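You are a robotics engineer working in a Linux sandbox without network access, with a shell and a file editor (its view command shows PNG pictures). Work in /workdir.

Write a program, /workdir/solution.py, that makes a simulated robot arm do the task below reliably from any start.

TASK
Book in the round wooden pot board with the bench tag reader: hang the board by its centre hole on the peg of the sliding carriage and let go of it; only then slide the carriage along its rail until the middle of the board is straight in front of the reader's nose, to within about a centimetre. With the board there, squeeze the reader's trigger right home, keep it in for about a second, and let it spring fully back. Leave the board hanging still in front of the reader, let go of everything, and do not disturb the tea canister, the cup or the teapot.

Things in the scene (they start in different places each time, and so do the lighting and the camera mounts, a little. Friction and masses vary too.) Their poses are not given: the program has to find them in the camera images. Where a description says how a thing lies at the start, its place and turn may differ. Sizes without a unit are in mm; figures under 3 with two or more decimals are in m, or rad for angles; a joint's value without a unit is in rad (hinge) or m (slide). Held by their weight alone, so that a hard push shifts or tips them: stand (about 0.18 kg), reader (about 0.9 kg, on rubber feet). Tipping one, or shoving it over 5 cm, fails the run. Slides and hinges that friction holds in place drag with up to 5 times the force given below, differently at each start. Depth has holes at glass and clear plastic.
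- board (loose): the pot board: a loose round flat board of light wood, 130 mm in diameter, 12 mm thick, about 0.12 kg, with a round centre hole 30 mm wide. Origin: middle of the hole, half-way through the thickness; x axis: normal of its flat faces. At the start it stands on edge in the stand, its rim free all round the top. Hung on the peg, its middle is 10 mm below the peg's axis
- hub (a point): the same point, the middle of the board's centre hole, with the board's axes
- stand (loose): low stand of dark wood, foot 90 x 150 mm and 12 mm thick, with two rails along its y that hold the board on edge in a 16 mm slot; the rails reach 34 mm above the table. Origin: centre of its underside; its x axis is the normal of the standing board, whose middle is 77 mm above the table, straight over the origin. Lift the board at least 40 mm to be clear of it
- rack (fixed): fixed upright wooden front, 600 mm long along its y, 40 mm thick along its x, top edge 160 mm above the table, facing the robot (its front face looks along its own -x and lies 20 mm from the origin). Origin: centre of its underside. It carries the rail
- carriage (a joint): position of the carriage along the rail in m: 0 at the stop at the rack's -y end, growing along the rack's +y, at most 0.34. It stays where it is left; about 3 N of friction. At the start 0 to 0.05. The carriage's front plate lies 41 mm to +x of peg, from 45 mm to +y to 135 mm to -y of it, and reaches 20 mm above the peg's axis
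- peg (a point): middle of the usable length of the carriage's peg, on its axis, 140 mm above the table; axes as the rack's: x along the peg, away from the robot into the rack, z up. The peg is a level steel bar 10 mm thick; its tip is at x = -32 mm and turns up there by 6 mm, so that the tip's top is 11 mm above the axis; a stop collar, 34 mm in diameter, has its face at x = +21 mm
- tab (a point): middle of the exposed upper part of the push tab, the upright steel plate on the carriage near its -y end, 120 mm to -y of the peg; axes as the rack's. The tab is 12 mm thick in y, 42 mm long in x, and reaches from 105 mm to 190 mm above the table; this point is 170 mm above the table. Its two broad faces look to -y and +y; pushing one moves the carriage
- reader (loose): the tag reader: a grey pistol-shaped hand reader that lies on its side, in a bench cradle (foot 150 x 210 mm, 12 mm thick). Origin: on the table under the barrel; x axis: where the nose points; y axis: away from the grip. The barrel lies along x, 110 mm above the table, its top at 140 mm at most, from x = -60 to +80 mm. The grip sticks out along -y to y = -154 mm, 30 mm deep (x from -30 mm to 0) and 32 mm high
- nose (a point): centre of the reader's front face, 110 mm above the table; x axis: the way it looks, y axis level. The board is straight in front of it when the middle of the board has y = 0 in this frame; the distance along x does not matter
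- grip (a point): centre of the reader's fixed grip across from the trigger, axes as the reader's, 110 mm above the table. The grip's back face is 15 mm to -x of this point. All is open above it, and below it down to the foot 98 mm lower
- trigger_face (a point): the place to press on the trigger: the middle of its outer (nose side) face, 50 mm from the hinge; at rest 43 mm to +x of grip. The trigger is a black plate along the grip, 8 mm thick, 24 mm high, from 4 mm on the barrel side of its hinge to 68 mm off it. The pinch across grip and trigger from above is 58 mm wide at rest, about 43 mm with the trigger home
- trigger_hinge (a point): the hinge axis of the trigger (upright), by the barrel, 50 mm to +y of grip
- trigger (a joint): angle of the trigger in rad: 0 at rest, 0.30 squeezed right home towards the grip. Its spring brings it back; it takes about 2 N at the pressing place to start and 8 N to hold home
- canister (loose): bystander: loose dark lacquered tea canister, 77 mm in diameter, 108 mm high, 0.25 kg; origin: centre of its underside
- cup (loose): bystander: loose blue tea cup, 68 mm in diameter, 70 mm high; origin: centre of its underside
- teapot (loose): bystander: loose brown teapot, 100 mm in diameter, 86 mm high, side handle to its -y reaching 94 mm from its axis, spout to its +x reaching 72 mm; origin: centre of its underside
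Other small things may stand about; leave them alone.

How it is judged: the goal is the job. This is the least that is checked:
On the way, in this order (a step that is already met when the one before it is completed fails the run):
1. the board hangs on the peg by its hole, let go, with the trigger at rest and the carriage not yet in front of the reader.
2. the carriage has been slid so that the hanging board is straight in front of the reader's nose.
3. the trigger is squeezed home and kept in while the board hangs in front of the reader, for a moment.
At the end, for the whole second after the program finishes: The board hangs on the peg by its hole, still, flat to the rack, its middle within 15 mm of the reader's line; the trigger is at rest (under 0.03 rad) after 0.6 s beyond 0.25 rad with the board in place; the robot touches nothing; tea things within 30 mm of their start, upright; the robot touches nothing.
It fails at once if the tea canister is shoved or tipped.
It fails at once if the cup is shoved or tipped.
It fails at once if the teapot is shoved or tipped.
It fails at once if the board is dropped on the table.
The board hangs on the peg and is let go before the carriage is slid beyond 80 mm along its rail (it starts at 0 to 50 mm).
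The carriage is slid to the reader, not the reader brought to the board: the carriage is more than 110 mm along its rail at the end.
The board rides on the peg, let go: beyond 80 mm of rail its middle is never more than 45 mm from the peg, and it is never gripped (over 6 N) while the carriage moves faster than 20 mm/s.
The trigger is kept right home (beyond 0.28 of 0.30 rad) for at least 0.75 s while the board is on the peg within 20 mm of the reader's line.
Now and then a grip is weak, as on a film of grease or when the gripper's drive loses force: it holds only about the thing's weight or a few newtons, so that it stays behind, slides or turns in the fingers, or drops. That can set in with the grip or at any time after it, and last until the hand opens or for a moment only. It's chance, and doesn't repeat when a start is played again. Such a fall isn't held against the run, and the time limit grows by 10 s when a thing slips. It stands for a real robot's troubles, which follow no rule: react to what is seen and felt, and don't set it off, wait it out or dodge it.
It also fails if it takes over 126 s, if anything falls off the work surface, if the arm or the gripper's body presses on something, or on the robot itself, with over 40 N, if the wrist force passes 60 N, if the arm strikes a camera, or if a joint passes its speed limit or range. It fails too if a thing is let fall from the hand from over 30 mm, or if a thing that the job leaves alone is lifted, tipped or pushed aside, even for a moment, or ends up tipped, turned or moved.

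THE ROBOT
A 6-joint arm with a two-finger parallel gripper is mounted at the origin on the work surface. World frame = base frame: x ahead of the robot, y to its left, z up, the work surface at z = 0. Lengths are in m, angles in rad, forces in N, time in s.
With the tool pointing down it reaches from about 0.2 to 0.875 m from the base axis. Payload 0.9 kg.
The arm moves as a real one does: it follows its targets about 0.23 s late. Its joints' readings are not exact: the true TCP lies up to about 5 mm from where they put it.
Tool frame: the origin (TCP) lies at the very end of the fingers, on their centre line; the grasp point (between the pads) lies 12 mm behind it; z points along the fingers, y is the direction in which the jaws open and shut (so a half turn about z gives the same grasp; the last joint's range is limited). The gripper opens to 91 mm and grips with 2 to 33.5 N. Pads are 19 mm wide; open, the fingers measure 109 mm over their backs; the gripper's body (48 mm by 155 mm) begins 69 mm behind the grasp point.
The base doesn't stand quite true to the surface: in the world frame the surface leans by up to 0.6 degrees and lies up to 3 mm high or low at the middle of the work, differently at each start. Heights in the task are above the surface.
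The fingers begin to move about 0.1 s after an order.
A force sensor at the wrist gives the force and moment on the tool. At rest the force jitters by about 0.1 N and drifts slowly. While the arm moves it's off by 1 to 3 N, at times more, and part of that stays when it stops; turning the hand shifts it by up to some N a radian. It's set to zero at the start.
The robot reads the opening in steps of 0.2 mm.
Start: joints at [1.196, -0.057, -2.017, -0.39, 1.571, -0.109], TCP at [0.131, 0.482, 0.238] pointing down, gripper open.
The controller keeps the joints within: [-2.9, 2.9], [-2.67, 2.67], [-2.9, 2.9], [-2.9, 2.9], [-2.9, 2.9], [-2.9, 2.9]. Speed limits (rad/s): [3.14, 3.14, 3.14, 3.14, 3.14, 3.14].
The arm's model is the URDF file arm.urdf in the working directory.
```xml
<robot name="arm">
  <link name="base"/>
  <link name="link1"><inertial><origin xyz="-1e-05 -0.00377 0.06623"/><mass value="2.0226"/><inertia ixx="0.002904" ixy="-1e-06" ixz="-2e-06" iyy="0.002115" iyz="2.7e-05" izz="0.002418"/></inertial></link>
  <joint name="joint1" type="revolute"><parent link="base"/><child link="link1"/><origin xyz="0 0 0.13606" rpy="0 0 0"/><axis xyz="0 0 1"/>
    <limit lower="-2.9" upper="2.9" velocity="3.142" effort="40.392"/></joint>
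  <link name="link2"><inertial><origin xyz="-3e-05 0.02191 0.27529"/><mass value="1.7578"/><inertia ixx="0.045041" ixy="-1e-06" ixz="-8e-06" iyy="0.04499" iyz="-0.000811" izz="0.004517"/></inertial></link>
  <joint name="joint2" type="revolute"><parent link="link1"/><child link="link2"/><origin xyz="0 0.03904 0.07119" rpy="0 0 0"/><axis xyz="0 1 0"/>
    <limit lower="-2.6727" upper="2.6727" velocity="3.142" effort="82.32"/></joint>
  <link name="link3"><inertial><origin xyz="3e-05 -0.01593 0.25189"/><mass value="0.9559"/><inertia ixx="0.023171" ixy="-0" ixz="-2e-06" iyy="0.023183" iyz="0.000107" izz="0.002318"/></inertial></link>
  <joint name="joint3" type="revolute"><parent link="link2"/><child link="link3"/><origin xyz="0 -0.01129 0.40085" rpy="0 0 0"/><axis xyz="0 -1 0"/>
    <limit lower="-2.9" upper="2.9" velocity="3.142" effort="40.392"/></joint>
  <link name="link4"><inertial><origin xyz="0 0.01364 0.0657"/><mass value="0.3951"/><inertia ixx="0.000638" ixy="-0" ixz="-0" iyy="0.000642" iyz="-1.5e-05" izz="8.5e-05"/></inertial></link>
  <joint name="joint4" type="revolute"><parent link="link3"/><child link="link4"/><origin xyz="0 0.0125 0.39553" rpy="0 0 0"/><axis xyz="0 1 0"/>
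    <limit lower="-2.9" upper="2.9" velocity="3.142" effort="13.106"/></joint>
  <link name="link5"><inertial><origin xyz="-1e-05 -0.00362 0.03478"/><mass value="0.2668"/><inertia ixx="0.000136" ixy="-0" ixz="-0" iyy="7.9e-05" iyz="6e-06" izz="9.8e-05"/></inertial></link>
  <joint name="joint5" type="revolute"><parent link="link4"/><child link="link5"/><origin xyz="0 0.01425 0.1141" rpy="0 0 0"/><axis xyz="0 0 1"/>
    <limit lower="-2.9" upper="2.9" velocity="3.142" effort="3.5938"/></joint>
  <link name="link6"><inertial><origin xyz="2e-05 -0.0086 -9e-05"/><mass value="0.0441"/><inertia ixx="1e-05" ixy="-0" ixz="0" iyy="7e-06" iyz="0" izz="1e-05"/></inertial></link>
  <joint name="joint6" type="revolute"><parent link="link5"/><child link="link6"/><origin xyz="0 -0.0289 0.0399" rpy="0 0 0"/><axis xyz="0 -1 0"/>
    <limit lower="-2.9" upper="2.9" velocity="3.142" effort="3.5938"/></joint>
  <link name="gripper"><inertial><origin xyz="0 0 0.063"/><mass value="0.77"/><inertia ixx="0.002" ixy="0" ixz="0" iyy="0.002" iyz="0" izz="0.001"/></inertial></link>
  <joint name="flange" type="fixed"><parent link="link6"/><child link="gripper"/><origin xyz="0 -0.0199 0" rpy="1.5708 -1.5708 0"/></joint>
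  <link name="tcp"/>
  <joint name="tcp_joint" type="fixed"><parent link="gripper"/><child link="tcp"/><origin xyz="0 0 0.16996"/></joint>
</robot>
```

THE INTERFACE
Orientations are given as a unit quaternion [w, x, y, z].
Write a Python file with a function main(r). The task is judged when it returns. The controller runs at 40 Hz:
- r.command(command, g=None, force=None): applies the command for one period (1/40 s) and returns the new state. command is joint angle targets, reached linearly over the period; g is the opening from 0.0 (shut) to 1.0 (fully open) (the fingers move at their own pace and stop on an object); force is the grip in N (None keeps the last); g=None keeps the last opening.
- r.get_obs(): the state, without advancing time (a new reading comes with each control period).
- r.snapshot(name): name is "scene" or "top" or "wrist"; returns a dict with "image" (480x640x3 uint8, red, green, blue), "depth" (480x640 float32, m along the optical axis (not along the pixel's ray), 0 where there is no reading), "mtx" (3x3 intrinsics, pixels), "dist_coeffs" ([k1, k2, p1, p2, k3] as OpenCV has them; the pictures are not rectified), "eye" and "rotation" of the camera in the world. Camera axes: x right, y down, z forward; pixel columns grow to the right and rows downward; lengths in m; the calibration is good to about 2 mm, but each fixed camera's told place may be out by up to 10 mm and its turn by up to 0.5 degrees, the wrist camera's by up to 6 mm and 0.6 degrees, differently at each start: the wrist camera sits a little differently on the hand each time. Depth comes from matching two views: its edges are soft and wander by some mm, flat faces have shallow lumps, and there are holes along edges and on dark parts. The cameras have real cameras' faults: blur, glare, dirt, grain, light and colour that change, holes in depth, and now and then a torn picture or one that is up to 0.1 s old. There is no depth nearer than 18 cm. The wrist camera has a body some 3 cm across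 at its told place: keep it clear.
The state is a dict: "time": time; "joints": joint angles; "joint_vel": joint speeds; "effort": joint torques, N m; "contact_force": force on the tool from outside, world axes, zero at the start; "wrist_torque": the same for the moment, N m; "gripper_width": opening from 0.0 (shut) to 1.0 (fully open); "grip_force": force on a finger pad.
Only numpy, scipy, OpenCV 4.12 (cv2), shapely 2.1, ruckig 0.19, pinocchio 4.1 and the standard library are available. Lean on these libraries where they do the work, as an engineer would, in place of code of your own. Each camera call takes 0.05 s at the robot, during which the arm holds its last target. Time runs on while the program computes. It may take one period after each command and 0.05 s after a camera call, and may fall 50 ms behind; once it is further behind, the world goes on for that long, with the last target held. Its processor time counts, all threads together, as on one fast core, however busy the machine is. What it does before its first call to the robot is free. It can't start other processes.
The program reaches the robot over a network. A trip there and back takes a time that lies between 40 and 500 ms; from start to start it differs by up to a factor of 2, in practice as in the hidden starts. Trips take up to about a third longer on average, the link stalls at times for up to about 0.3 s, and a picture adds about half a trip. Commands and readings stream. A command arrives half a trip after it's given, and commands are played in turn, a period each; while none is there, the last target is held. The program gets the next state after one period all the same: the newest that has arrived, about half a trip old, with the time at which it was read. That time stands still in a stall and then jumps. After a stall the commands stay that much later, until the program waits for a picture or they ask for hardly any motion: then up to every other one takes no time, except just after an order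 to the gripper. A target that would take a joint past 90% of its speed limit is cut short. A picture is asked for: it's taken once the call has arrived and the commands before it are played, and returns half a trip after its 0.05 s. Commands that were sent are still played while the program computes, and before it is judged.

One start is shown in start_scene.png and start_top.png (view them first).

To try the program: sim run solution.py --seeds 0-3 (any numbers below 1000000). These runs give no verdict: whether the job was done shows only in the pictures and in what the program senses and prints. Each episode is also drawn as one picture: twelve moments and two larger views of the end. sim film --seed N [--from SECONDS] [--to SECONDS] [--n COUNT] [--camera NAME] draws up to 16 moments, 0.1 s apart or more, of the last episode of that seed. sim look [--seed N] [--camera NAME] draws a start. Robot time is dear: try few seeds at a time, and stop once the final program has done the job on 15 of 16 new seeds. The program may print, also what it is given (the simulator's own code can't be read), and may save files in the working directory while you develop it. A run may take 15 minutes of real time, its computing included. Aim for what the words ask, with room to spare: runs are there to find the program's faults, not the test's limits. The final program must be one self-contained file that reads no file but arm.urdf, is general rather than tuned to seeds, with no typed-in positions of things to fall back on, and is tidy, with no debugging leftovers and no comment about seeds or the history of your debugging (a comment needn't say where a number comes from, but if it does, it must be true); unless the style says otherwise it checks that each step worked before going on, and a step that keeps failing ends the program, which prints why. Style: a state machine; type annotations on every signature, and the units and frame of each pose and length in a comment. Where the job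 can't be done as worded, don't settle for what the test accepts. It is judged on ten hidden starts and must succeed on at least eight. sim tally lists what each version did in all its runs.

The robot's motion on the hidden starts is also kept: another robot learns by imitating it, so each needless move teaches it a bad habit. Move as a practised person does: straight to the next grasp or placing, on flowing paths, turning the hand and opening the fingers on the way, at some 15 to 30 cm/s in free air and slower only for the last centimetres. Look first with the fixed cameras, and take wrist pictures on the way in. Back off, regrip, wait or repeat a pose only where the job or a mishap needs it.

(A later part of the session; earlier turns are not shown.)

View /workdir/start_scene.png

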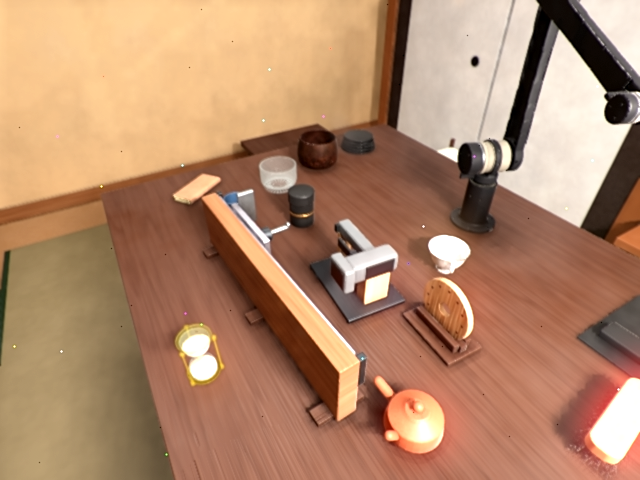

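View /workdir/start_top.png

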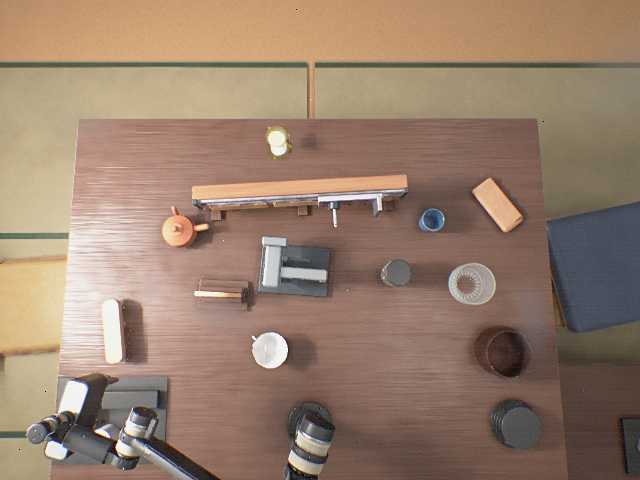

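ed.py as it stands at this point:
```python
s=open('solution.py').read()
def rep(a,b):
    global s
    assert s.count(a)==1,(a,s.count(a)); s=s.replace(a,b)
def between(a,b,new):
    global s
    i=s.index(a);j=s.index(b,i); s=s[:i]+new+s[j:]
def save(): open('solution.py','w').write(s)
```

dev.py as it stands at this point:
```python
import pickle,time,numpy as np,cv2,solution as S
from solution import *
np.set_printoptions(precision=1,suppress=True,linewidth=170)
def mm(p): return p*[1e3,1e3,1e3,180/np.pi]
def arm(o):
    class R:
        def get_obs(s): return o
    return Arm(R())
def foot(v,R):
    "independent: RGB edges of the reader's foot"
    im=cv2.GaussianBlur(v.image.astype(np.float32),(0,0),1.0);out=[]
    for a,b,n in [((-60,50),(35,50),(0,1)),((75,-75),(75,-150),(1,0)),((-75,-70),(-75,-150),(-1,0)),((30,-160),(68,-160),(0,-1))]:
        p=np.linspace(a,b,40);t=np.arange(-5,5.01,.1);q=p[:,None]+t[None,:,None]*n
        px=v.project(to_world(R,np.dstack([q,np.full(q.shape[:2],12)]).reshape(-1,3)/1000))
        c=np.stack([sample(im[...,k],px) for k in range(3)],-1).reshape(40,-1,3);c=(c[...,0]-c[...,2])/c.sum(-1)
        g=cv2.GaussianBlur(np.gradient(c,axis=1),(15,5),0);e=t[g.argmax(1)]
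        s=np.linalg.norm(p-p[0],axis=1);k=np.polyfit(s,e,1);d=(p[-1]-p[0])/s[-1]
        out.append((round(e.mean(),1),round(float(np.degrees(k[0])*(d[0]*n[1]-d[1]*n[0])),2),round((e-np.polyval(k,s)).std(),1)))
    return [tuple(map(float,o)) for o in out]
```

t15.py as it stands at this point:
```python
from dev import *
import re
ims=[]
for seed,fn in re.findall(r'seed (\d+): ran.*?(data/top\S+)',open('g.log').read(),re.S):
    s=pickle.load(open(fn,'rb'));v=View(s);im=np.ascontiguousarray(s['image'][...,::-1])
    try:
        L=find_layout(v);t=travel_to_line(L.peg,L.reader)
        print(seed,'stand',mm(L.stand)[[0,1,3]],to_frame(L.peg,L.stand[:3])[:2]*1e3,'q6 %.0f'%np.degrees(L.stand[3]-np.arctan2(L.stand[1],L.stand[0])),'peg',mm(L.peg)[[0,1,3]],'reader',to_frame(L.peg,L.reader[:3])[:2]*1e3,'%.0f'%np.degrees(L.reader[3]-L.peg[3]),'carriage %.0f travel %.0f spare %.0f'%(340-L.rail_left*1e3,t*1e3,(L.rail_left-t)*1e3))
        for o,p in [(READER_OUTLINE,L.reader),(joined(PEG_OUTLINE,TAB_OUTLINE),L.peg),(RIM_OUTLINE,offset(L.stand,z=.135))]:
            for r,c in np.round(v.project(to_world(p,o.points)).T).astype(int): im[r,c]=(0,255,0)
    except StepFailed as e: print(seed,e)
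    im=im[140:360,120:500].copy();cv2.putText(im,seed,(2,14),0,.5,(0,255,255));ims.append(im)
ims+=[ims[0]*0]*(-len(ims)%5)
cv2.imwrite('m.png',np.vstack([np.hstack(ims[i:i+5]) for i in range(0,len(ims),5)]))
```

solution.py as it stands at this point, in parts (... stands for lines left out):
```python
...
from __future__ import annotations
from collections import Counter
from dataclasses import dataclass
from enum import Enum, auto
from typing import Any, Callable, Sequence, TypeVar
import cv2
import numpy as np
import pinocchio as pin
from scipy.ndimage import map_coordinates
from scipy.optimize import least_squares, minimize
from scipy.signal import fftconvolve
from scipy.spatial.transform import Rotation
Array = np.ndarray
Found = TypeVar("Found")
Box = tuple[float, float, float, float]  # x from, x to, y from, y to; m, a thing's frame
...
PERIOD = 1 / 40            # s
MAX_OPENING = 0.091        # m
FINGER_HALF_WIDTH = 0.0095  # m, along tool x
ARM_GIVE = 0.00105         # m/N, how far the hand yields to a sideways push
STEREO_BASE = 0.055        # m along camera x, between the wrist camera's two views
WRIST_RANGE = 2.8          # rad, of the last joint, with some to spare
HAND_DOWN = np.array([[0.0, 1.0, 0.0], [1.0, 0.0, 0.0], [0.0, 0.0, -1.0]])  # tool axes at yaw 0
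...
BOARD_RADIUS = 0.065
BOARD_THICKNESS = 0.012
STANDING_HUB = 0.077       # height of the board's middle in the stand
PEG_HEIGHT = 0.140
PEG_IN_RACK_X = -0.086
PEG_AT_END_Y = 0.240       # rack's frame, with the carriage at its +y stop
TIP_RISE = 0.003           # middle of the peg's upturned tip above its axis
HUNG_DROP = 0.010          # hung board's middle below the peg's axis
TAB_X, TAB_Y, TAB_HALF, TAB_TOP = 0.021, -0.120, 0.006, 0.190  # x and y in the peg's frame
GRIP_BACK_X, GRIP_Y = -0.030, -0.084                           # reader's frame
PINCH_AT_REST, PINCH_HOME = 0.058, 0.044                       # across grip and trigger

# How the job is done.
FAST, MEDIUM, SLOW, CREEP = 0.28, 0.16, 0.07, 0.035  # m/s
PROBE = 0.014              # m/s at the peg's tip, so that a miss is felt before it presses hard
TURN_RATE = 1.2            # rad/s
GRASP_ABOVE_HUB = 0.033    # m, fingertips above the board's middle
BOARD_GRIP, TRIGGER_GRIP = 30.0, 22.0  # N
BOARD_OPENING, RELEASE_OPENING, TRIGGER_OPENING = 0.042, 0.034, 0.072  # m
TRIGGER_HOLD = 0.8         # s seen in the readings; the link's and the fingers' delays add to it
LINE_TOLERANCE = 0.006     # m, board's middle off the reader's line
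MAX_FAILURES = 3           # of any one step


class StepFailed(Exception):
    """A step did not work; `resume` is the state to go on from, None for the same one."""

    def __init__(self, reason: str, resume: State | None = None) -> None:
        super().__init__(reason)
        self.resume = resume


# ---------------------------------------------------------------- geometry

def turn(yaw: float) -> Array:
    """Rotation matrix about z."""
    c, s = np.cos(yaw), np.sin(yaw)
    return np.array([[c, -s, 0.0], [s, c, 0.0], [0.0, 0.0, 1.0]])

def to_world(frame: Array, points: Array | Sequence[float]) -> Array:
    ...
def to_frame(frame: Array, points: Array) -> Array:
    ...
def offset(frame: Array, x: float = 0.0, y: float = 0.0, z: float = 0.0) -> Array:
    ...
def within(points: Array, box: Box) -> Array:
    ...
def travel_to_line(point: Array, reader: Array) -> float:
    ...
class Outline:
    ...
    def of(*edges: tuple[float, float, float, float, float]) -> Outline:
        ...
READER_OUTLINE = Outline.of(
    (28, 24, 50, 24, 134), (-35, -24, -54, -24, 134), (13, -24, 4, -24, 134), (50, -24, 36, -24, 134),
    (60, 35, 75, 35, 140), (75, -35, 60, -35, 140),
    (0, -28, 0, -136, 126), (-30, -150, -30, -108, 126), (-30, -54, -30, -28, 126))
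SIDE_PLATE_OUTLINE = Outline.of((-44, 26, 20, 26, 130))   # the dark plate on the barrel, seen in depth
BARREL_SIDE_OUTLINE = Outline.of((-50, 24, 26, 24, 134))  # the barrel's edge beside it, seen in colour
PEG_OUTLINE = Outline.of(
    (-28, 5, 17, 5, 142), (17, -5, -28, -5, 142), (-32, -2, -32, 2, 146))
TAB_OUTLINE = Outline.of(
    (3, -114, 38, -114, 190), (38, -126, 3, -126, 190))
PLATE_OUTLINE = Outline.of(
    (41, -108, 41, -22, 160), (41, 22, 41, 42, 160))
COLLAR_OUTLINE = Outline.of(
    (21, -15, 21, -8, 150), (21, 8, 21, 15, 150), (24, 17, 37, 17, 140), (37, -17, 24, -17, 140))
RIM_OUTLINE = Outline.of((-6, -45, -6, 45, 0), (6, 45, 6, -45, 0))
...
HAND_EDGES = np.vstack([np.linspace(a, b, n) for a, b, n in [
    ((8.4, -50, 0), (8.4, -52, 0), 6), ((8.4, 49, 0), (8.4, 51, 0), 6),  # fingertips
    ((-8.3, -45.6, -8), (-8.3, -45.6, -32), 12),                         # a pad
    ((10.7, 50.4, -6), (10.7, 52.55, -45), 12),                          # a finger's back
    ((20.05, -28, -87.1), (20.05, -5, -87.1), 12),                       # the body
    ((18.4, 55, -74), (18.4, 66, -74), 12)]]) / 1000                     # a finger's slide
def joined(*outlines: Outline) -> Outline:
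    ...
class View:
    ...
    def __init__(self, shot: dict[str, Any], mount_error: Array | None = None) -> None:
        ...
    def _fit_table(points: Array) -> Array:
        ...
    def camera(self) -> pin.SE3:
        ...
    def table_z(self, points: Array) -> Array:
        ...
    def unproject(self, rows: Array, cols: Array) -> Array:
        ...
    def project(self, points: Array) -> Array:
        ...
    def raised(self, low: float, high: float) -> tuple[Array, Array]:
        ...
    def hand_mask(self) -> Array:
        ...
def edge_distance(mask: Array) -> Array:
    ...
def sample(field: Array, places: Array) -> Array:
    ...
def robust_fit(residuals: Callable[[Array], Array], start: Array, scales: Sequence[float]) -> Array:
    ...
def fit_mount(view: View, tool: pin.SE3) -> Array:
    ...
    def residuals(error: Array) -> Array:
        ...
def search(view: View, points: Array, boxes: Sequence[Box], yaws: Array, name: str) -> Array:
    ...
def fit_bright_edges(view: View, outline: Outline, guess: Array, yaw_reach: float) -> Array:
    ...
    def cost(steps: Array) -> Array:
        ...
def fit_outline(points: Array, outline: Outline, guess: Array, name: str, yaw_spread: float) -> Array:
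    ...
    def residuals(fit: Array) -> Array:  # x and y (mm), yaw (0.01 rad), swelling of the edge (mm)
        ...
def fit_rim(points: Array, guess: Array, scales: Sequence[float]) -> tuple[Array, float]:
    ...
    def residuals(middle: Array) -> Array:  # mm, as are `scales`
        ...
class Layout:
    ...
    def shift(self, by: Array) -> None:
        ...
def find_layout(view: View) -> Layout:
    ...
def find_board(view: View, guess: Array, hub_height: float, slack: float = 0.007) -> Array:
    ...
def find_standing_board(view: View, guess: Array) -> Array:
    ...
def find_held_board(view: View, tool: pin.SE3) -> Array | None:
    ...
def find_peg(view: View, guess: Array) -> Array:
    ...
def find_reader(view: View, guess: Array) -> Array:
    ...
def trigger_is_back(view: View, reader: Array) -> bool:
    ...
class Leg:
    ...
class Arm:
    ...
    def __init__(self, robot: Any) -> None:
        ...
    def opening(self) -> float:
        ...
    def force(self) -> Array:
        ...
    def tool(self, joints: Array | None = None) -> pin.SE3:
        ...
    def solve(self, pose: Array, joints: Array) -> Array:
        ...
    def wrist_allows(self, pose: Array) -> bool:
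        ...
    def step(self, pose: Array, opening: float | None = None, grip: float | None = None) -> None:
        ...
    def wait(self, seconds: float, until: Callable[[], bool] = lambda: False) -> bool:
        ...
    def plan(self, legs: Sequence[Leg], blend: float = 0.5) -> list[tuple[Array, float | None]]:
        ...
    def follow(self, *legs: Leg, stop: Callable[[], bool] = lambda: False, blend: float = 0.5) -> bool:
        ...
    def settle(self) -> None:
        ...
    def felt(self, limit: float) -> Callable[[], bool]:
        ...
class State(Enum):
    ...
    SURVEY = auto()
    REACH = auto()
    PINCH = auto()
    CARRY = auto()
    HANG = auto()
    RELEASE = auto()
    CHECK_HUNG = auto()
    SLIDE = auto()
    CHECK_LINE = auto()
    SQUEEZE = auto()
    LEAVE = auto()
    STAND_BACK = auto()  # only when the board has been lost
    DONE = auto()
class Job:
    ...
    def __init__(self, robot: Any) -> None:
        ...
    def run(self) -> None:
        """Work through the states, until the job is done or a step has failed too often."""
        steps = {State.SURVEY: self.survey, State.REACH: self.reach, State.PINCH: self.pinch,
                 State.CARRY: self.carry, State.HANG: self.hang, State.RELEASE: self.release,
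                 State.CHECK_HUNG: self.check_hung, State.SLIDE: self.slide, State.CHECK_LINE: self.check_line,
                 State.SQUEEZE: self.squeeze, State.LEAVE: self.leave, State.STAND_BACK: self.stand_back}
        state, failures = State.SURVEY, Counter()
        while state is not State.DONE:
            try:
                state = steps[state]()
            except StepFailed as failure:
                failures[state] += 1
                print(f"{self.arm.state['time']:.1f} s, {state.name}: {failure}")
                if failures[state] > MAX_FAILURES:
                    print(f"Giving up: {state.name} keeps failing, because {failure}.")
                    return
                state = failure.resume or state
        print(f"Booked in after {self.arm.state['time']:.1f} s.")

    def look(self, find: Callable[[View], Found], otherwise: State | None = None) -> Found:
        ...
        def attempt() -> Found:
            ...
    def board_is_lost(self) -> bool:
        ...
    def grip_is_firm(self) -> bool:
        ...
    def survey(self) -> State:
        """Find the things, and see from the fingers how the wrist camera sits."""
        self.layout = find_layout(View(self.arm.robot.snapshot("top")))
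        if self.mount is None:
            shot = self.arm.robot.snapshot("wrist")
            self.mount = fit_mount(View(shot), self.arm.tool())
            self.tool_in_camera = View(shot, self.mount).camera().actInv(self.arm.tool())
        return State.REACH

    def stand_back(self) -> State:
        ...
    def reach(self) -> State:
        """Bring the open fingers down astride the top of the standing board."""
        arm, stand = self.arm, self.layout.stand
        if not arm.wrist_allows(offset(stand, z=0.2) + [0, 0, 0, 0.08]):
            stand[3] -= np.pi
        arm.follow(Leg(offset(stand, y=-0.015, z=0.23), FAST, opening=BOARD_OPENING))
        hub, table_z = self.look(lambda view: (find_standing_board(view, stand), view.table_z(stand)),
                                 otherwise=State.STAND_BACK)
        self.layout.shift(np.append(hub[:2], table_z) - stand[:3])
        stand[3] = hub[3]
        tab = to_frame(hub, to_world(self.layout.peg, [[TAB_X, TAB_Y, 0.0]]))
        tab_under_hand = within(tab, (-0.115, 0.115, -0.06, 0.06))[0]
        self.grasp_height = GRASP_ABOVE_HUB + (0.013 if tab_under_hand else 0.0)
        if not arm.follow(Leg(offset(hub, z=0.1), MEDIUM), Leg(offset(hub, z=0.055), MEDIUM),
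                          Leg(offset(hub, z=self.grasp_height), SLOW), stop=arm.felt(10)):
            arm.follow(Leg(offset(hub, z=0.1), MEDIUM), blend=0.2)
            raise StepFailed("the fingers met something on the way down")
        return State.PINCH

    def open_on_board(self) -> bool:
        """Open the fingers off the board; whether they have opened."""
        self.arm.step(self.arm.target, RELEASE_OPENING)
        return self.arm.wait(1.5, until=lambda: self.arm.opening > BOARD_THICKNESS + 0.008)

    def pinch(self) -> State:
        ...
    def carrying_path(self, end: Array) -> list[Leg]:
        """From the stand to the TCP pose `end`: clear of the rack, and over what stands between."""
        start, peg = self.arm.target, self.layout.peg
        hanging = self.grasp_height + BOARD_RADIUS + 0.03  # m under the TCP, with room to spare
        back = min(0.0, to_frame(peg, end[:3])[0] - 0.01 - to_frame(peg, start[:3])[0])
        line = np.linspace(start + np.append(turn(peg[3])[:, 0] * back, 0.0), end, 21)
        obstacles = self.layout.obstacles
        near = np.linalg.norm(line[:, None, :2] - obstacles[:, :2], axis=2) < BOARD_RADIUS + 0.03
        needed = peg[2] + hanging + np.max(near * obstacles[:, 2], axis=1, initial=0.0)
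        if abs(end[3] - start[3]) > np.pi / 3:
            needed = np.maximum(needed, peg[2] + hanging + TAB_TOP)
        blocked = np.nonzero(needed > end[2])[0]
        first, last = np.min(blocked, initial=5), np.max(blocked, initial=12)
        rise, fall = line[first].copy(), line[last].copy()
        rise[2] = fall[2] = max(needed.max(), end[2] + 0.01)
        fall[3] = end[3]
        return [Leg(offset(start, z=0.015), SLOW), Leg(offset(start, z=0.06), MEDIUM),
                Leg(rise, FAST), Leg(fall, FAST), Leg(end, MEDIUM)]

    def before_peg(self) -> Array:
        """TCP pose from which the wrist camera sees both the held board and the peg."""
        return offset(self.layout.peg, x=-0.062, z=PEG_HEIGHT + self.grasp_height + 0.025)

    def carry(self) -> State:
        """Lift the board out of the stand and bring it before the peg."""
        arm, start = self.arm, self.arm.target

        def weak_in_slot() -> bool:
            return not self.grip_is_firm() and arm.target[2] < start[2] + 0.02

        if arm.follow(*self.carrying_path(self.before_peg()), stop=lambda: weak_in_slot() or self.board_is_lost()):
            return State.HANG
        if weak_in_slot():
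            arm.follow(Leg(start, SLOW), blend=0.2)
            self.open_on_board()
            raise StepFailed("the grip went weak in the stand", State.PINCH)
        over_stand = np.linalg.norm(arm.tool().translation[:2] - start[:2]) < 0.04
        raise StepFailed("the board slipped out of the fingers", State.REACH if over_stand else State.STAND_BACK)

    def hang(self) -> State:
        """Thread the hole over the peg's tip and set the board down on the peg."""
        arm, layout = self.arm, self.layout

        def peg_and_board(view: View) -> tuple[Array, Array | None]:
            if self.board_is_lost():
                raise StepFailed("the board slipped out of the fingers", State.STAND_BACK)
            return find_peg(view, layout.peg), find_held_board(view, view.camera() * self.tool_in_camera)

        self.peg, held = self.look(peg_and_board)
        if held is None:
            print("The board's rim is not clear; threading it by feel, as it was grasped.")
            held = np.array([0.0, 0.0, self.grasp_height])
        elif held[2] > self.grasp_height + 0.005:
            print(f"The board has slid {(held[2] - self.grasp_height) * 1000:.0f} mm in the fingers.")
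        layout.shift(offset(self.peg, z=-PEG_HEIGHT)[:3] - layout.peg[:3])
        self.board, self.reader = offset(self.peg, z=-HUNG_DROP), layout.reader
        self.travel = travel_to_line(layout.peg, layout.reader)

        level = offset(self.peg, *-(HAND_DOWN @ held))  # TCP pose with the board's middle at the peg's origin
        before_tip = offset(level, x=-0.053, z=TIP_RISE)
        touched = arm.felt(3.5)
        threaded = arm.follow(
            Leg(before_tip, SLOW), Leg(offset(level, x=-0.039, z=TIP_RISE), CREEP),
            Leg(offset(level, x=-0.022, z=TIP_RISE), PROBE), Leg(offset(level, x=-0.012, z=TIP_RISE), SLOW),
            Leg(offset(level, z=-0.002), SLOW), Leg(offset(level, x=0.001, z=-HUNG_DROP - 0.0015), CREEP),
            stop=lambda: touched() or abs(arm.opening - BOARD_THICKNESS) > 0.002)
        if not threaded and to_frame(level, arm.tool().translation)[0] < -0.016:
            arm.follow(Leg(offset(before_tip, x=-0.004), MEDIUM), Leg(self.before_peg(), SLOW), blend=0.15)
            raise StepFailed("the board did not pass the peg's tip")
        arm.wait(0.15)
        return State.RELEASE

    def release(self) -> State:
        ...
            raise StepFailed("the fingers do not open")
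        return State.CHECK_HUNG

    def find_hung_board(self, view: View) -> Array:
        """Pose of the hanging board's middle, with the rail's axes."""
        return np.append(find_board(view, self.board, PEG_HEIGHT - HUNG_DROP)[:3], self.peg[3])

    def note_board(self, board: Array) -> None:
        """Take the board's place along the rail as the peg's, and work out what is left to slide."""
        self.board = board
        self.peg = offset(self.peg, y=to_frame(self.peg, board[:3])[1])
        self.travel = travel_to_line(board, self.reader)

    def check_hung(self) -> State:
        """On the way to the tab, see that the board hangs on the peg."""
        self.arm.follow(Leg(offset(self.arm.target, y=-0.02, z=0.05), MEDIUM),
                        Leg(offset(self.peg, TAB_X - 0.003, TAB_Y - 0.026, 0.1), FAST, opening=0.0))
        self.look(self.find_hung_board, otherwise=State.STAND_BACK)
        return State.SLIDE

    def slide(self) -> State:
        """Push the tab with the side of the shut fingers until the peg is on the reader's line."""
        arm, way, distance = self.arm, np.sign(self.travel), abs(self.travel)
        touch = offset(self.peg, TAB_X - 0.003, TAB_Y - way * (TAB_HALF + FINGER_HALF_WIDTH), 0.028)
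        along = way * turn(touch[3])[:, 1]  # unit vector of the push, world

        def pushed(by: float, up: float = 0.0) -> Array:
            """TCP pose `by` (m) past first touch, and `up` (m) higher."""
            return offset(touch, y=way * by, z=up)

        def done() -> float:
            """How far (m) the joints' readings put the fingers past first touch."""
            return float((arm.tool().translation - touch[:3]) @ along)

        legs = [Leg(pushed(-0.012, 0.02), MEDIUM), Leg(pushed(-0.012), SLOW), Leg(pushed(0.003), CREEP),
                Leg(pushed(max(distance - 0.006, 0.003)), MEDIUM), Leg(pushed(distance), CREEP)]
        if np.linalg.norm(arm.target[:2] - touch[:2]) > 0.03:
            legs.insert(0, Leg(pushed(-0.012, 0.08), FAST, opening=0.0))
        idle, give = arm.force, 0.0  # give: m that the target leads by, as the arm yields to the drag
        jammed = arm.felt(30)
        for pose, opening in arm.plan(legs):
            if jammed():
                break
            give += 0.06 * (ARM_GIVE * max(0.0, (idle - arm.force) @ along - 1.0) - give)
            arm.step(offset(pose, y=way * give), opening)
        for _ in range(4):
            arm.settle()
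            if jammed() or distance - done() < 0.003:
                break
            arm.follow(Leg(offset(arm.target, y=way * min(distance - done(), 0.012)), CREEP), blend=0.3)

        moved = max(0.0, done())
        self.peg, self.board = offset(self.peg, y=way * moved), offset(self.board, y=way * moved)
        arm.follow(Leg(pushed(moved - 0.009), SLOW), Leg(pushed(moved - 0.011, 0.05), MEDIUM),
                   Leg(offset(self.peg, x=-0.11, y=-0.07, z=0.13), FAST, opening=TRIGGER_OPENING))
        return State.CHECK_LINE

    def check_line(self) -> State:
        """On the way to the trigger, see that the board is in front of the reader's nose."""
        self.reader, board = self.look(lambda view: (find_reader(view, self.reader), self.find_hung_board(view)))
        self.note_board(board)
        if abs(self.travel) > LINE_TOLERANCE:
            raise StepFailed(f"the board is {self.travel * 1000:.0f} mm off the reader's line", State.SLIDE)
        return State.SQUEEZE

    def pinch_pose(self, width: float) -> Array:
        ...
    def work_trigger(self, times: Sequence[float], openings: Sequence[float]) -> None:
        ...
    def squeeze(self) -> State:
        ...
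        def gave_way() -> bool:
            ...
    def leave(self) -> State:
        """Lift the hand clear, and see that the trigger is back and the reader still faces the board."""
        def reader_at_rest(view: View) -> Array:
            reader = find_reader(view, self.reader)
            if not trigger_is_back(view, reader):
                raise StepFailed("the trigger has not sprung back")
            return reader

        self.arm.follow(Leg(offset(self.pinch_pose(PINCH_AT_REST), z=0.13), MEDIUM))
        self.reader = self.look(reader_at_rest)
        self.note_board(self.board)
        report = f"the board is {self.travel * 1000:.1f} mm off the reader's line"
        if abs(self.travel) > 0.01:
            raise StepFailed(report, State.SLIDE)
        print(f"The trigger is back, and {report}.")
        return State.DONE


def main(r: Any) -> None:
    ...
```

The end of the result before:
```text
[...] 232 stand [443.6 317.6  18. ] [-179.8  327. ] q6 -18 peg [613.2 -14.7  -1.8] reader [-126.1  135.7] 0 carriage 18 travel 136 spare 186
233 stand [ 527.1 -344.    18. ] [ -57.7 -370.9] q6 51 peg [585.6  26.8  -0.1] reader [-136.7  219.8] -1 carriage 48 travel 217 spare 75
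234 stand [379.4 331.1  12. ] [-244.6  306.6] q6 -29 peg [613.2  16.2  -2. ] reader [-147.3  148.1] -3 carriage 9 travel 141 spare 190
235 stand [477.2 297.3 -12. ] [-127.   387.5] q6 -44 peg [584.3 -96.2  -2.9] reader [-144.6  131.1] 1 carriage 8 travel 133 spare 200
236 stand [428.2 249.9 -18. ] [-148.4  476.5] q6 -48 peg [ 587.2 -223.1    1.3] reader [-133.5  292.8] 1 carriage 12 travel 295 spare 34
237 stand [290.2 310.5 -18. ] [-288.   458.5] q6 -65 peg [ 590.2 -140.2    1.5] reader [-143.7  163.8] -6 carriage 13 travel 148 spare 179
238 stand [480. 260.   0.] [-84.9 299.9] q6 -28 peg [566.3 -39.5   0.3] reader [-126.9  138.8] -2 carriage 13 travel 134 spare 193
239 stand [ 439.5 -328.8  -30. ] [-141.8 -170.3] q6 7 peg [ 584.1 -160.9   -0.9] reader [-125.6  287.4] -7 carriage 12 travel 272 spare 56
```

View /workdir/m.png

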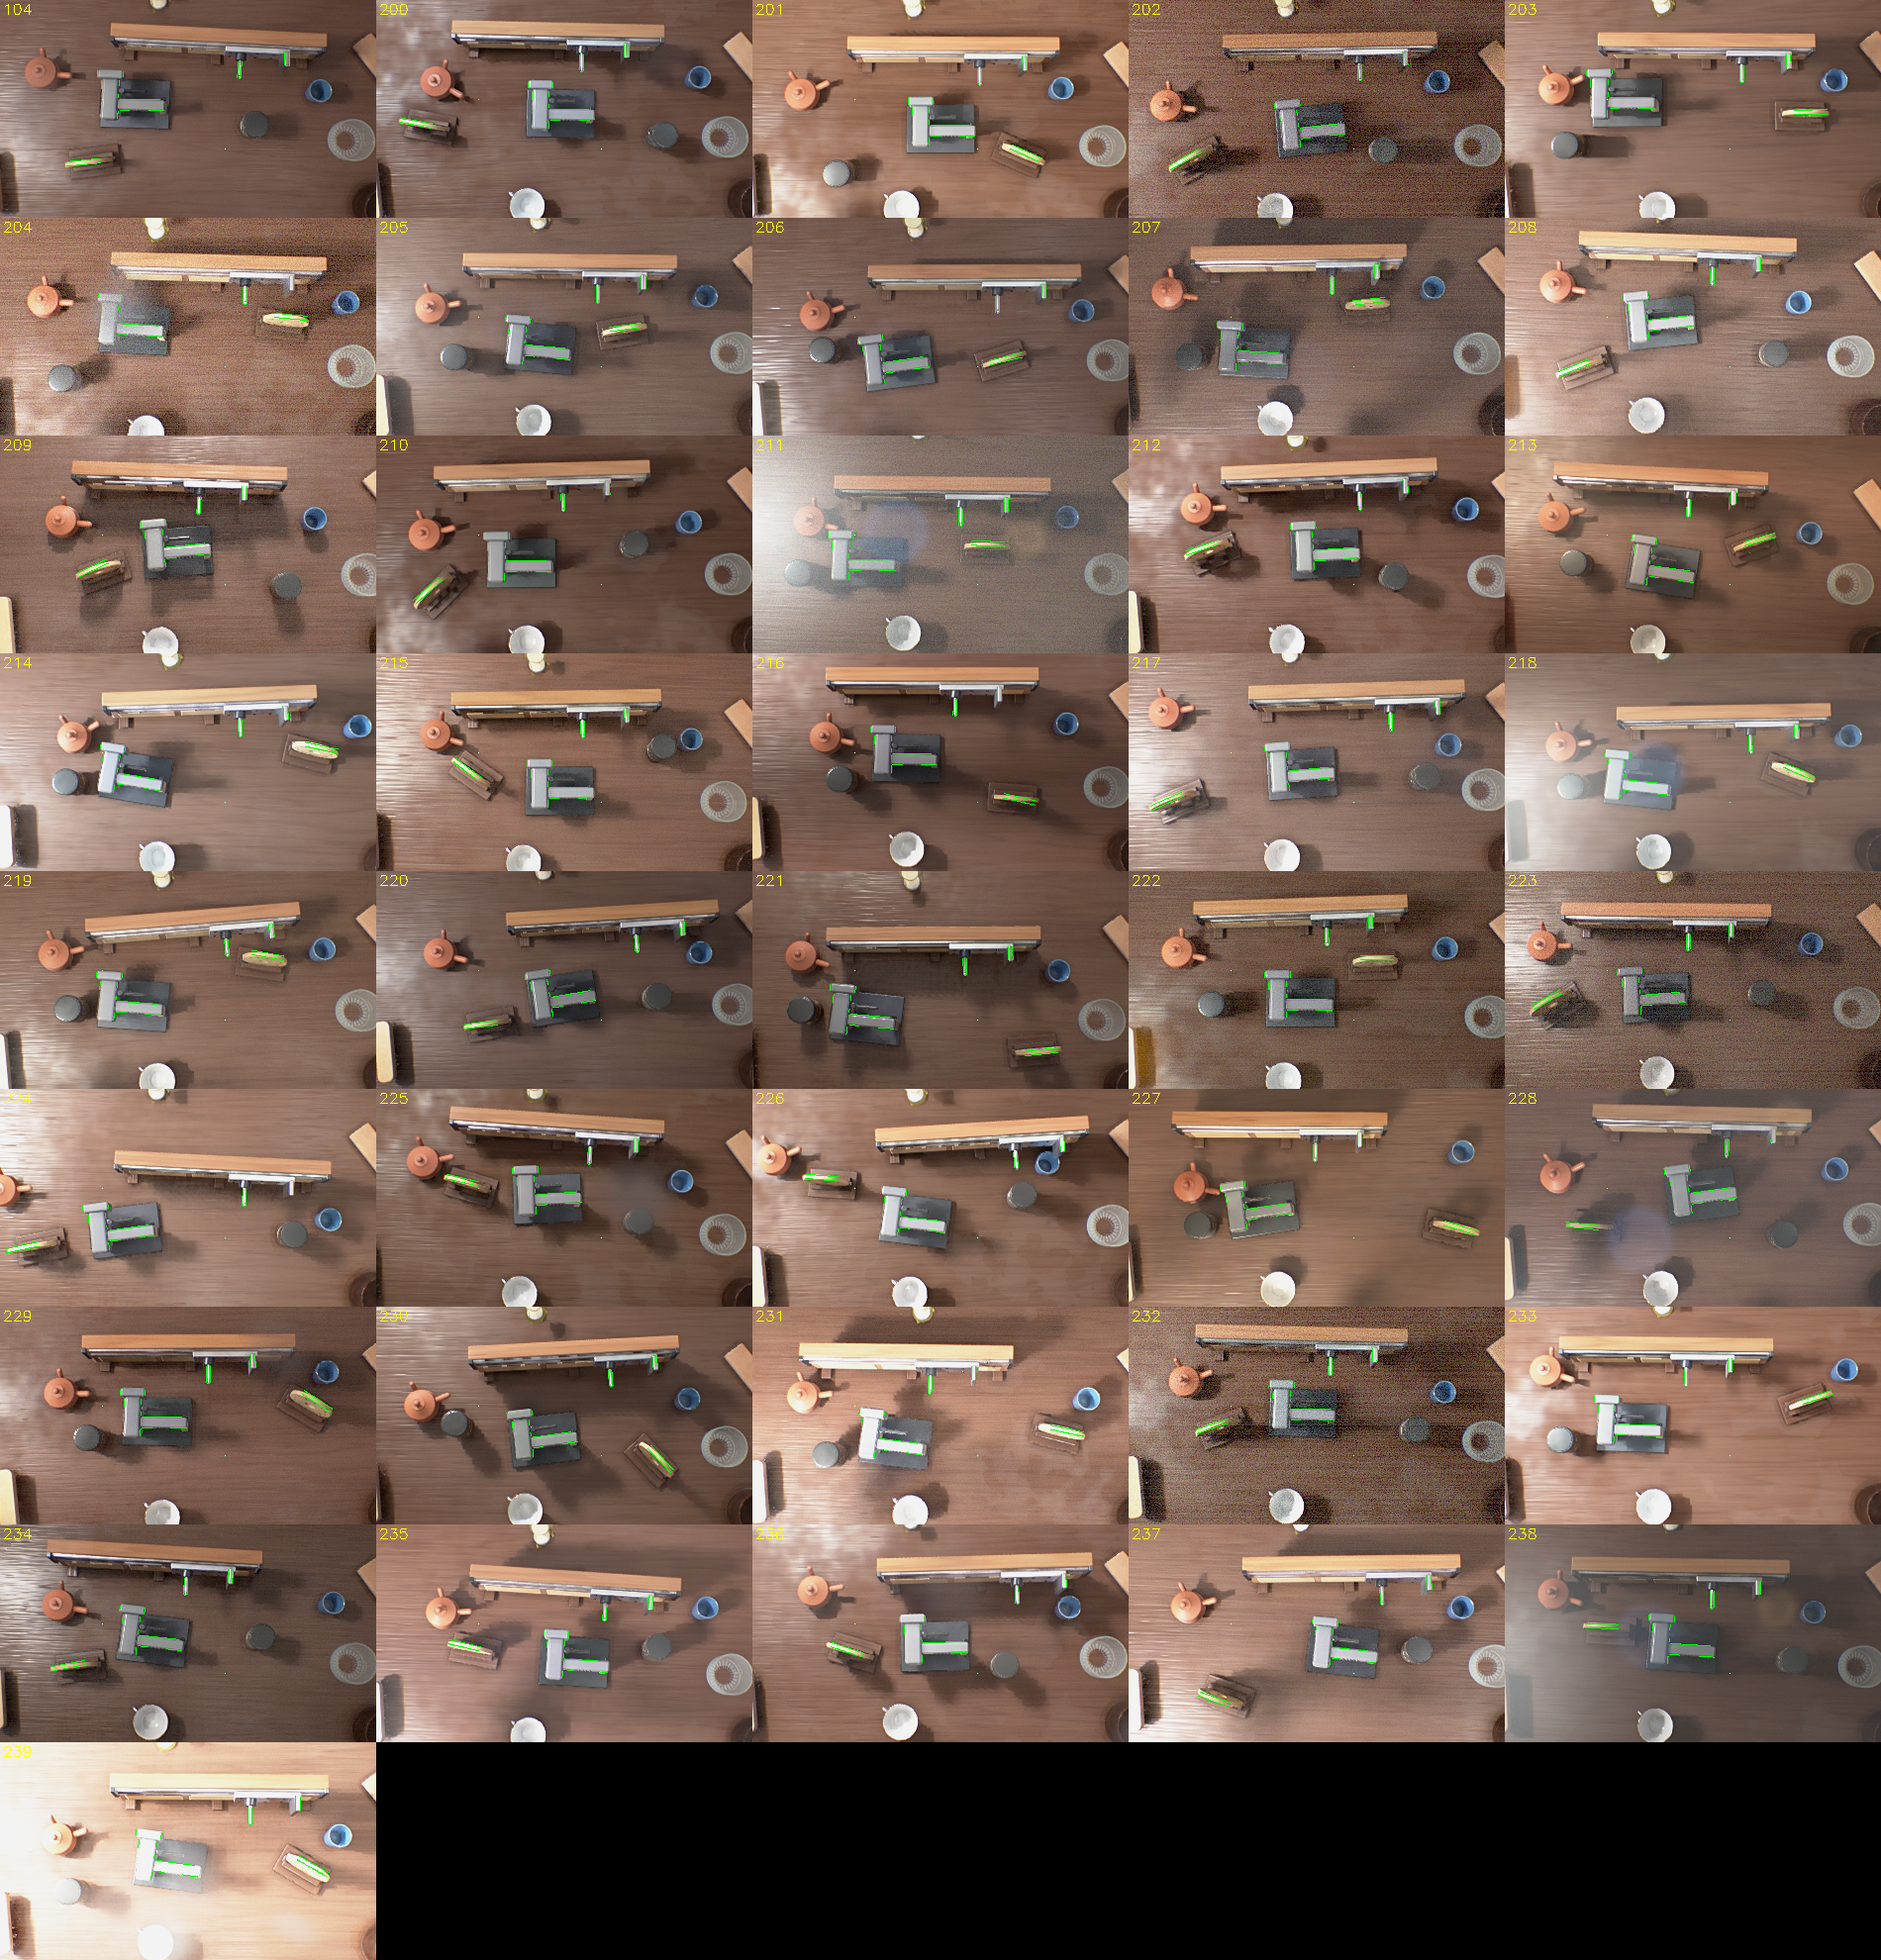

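```bash
cd /workdir; python3 - <<'E'
from ed import *
rep('''# ---------------------------------------------------------------- geometry''','''class JobImpossible(Exception):
    """The scene does not allow the job to be done as it is worded."""


# ---------------------------------------------------------------- geometry''')
rep("BOARD_OPENING, RELEASE_OPENING, TRIGGER_OPENING = 0.042, 0.034, 0.072  # m","BOARD_OPENING, TRIGGER_OPENING = 0.034, 0.072  # m")
rep("RELEASE_OPENING","BOARD_OPENING")
rep("LINE_TOLERANCE = 0.006     # m, board's middle off the reader's line","LINE_AIM = 0.006           # m off the reader's line, beyond which the carriage is pushed again\nLINE_LIMIT = 0.012         # m off the reader's line, beyond which the board is not in front of it")
rep("PINCH_AT_REST, PINCH_HOME =","NOSE_X = 0.080                                                 # reader's frame\nPINCH_AT_REST, PINCH_HOME =")
rep("""                state = steps[state]()
""","""                state = steps[state]()
            except JobImpossible as reason:
                print(f"The job cannot be done as worded: {reason}.")
                return
""")
rep("""        self.layout = find_layout(View(self.arm.robot.snapshot("top")))
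""","""        self.layout = layout = find_layout(View(self.arm.robot.snapshot("top")))
        beyond = travel_to_line(layout.peg, layout.reader) - layout.rail_left
        if beyond > LINE_LIMIT + 0.005:  # with room for the top camera's error
            raise JobImpossible(f"the reader's line is {beyond * 1000:.0f} mm beyond the end of the rail")
        if to_frame(layout.peg, to_world(layout.reader, [NOSE_X, 0.0, 0.0]))[0] > -0.024:
            raise JobImpossible("the reader's nose stands in the peg's way")
""")
rep("""        back = min(0.0, to_frame(peg, end[:3])[0] - 0.01 - to_frame(peg, start[:3])[0])
""","""        swing = BOARD_RADIUS * abs(np.sin(end[3] - start[3]))  # m that the rim sticks out towards the rack
        back = min(0.0, to_frame(peg, end[:3])[0] - swing - to_frame(peg, start[:3])[0])
""")
rep("first, last = np.min(blocked, initial=5), np.max(blocked, initial=12)","first, last = np.min(blocked, initial=0 if back < -0.005 else 5), np.max(blocked, initial=12)")
between("    def before_peg(","    def carry(",'''    def before_peg(self) -> Array:
        """TCP pose from which the wrist camera sees the held board and the peg, clear of what stands there."""
        spot = offset(self.layout.peg, x=-0.062)
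        around, room = to_frame(spot, self.layout.obstacles), BOARD_RADIUS + 0.015
        under = within(around, (-0.024, 0.024, -room, room))
        clear = self.layout.obstacles[under, 2] + np.sqrt(room ** 2 - around[under, 1] ** 2)
        return offset(spot, z=np.max(clear, initial=PEG_HEIGHT + 0.025) + self.grasp_height)

''')
between("        before_tip = ","        arm.wait(0.15)",'''        before_tip = offset(level, x=-0.046, z=TIP_RISE)
        legs = [Leg(before_tip, SLOW), Leg(offset(level, x=-0.039, z=TIP_RISE), CREEP),
                Leg(offset(level, x=-0.022, z=TIP_RISE), PROBE), Leg(offset(level, x=-0.012, z=TIP_RISE), SLOW),
                Leg(offset(level, z=-0.002), SLOW), Leg(offset(level, x=0.001, z=-HUNG_DROP - 0.0015), CREEP)]
        above_tip = offset(before_tip, z=max(0.0, arm.target[2] - before_tip[2] - 0.02))
        touched = arm.felt(3.5)
        threaded = arm.follow(Leg(above_tip, SLOW), *legs,
                              stop=lambda: touched() or abs(arm.opening - BOARD_THICKNESS) > 0.002)
        if not threaded and to_frame(level, arm.tool().translation)[0] < -0.016:
            arm.follow(Leg(offset(before_tip, x=-0.004), MEDIUM), Leg(above_tip, SLOW),
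                       Leg(self.before_peg(), SLOW), blend=0.15)
            raise StepFailed("the board did not pass the peg's tip")
''')
rep("""        arm, way, distance = self.arm, np.sign(self.travel), abs(self.travel)
""","""        arm, way = self.arm, np.sign(self.travel)
        distance = abs(min(self.travel, self.layout.rail_left + 0.005))  # m; at most, gently onto the rail's stop
        enough = abs(min(self.travel, self.layout.rail_left)) - 0.003
""")
rep("jammed = arm.felt(30)","jammed = arm.felt(25)")
rep("distance - done() < 0.003:","done() > enough:")
rep("""        self.peg, self.board = offset(self.peg, y=way * moved)""","""        self.layout.rail_left -= way * moved
        self.peg, self.board = offset(self.peg, y=way * moved)""")
between("    def note_board(","    def check_hung(",'''    def require_on_line(self, tolerance: float) -> None:
        """Have the carriage pushed again if the board is over `tolerance` (m) off the reader's line."""
        self.peg = offset(self.peg, y=to_frame(self.peg, self.board[:3])[1])
        self.travel = travel_to_line(self.board, self.reader)
        off = f"the board is {self.travel * 1000:.0f} mm off the reader's line"
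        if self.travel > 0 and self.layout.rail_left < 0.004:
            if self.travel > LINE_LIMIT:
                raise JobImpossible(f"at the end of the rail {off}")
        elif abs(self.travel) > tolerance:
            raise StepFailed(off, State.SLIDE)

''')
between("        self.reader, board = self.look(","        return State.SQUEEZE",'''        self.reader, self.board = self.look(lambda view: (find_reader(view, self.reader), self.find_hung_board(view)))
        self.require_on_line(LINE_AIM)
''')
between("        self.note_board(self.board)","        return State.DONE",'''        self.require_on_line(LINE_LIMIT)
        print(f"The trigger is back, and the board is {self.travel * 1000:.1f} mm off the reader's line.")
''')
save()
E
cat > t16.py <<'E'
# clearance of the planned carry (with the arm's lag) against the top camera's points, on every surveyed start
from dev import *
import re
from scipy.signal import lfilter
o=pickle.load(open('data/start0.pkl','rb'))['obs']
for seed,fn in re.findall(r'seed (\d+): ran.*?(data/top\S+)',open('g.log').read(),re.S):
    v=View(pickle.load(open(fn,'rb')));L=find_layout(v)
    if travel_to_line(L.peg,L.reader)-L.rail_left>.017: continue
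    class R:
        def get_obs(s): return o
    J=Job(R());J.layout=L;J.arm.target=offset(L.stand,z=.11);end=J.before_peg()
    P=np.array([p for p,_ in J.arm.plan(J.carrying_path(end))]);P=np.vstack([P,[P[-1]]*15]);P=P[0]+lfilter([.2],[1,-.8],P-P[0],axis=0)
    ob=L.obstacles+[0,0,L.peg[2]]
    car=to_world(L.peg,np.vstack([np.linspace([-.032,0,.14],[.04,0,.14],20),np.linspace([.001,-.12,.105],[.001,-.12,.19],20),np.linspace([.041,-.2,.16],[.041,.4,.16],100)]))
    def cl(pts):
        m=9
        for p in P[::2]:
            q=to_frame(offset(p,z=-.033),pts);m=min(m,np.hypot(np.maximum(abs(q[:,0])-.006,0),np.maximum(np.hypot(q[:,1],q[:,2])-.065,0)).min())
        return m*1e3
    fin=to_frame(offset(L.peg,x=-.046,z=.143),ob);fin=np.hypot(np.maximum(abs(fin[:,0])-.006,0),np.maximum(np.hypot(fin[:,1],fin[:,2])-.065,0)).min()*1e3
    print(seed,'things %.0f carriage %.0f threading %.0f'%(cl(ob),cl(car),fin),'top z %.0f look z %.0f T %.1f'%(P[:,2].max()*1e3,(end[2]-L.peg[2])*1e3,len(P)/40))
E
python3 t16.py
```

```text
200 things 18 carriage 24 threading 22 top z 284 look z 198 T 3.6
201 things 62 carriage 24 threading 67 top z 250 look z 198 T 2.6
202 things 31 carriage 24 threading 89 top z 270 look z 198 T 3.8
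205 things 93 carriage 24 threading 103 top z 203 look z 198 T 1.8
207 things 146 carriage 24 threading 158 top z 211 look z 198 T 2.0
208 things 34 carriage 24 threading 60 top z 267 look z 198 T 3.5
209 things 28 carriage 24 threading 34 top z 276 look z 198 T 3.2
210 things 19 carriage 24 threading 101 top z 271 look z 198 T 3.6
212 things 22 carriage 24 threading 62 top z 280 look z 198 T 3.6
213 things 42 carriage 24 threading 49 top z 256 look z 198 T 2.6
215 things 34 carriage 24 threading 59 top z 271 look z 198 T 3.2
216 things 71 carriage 24 threading 82 top z 237 look z 198 T 2.6
217 things 20 carriage 24 threading 83 top z 271 look z 198 T 4.2
219 things 131 carriage 24 threading 162 top z 196 look z 198 T 2.1
220 things 34 carriage 24 threading 65 top z 268 look z 198 T 3.6
221 things 161 carriage 24 threading 166 top z 210 look z 198 T 2.6
222 things 62 carriage 24 threading 68 top z 190 look z 198 T 2.0
223 things 19 carriage 24 threading 72 top z 275 look z 198 T 3.5
225 things 32 carriage 24 threading 47 top z 282 look z 198 T 3.3
226 things 15 carriage 24 threading 8 top z 281 look z 220 T 4.0
227 things 19 carriage 24 threading 88 top z 215 look z 198 T 3.4
228 things 31 carriage 24 threading 42 top z 283 look z 198 T 3.5
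229 things 20 carriage 24 threading 69 top z 250 look z 198 T 3.0
230 things 99 carriage 24 threading 112 top z 210 look z 198 T 2.7
231 things 68 carriage 24 threading 71 top z 209 look z 198 T 3.2
232 things 35 carriage 24 threading 42 top z 274 look z 198 T 3.3
233 things 62 carriage 24 threading 86 top z 211 look z 198 T 3.2
234 things 39 carriage 24 threading 54 top z 274 look z 198 T 3.4
235 things 30 carriage 24 threading 44 top z 290 look z 198 T 3.4
236 things 37 carriage 24 threading 103 top z 268 look z 198 T 3.7
237 things 35 carriage 24 threading 64 top z 269 look z 198 T 3.8
238 things 30 carriage 24 threading 43 top z 281 look z 198 T 3.2
239 things 20 carriage 24 threading 118 top z 215 look z 198 T 2.4
```

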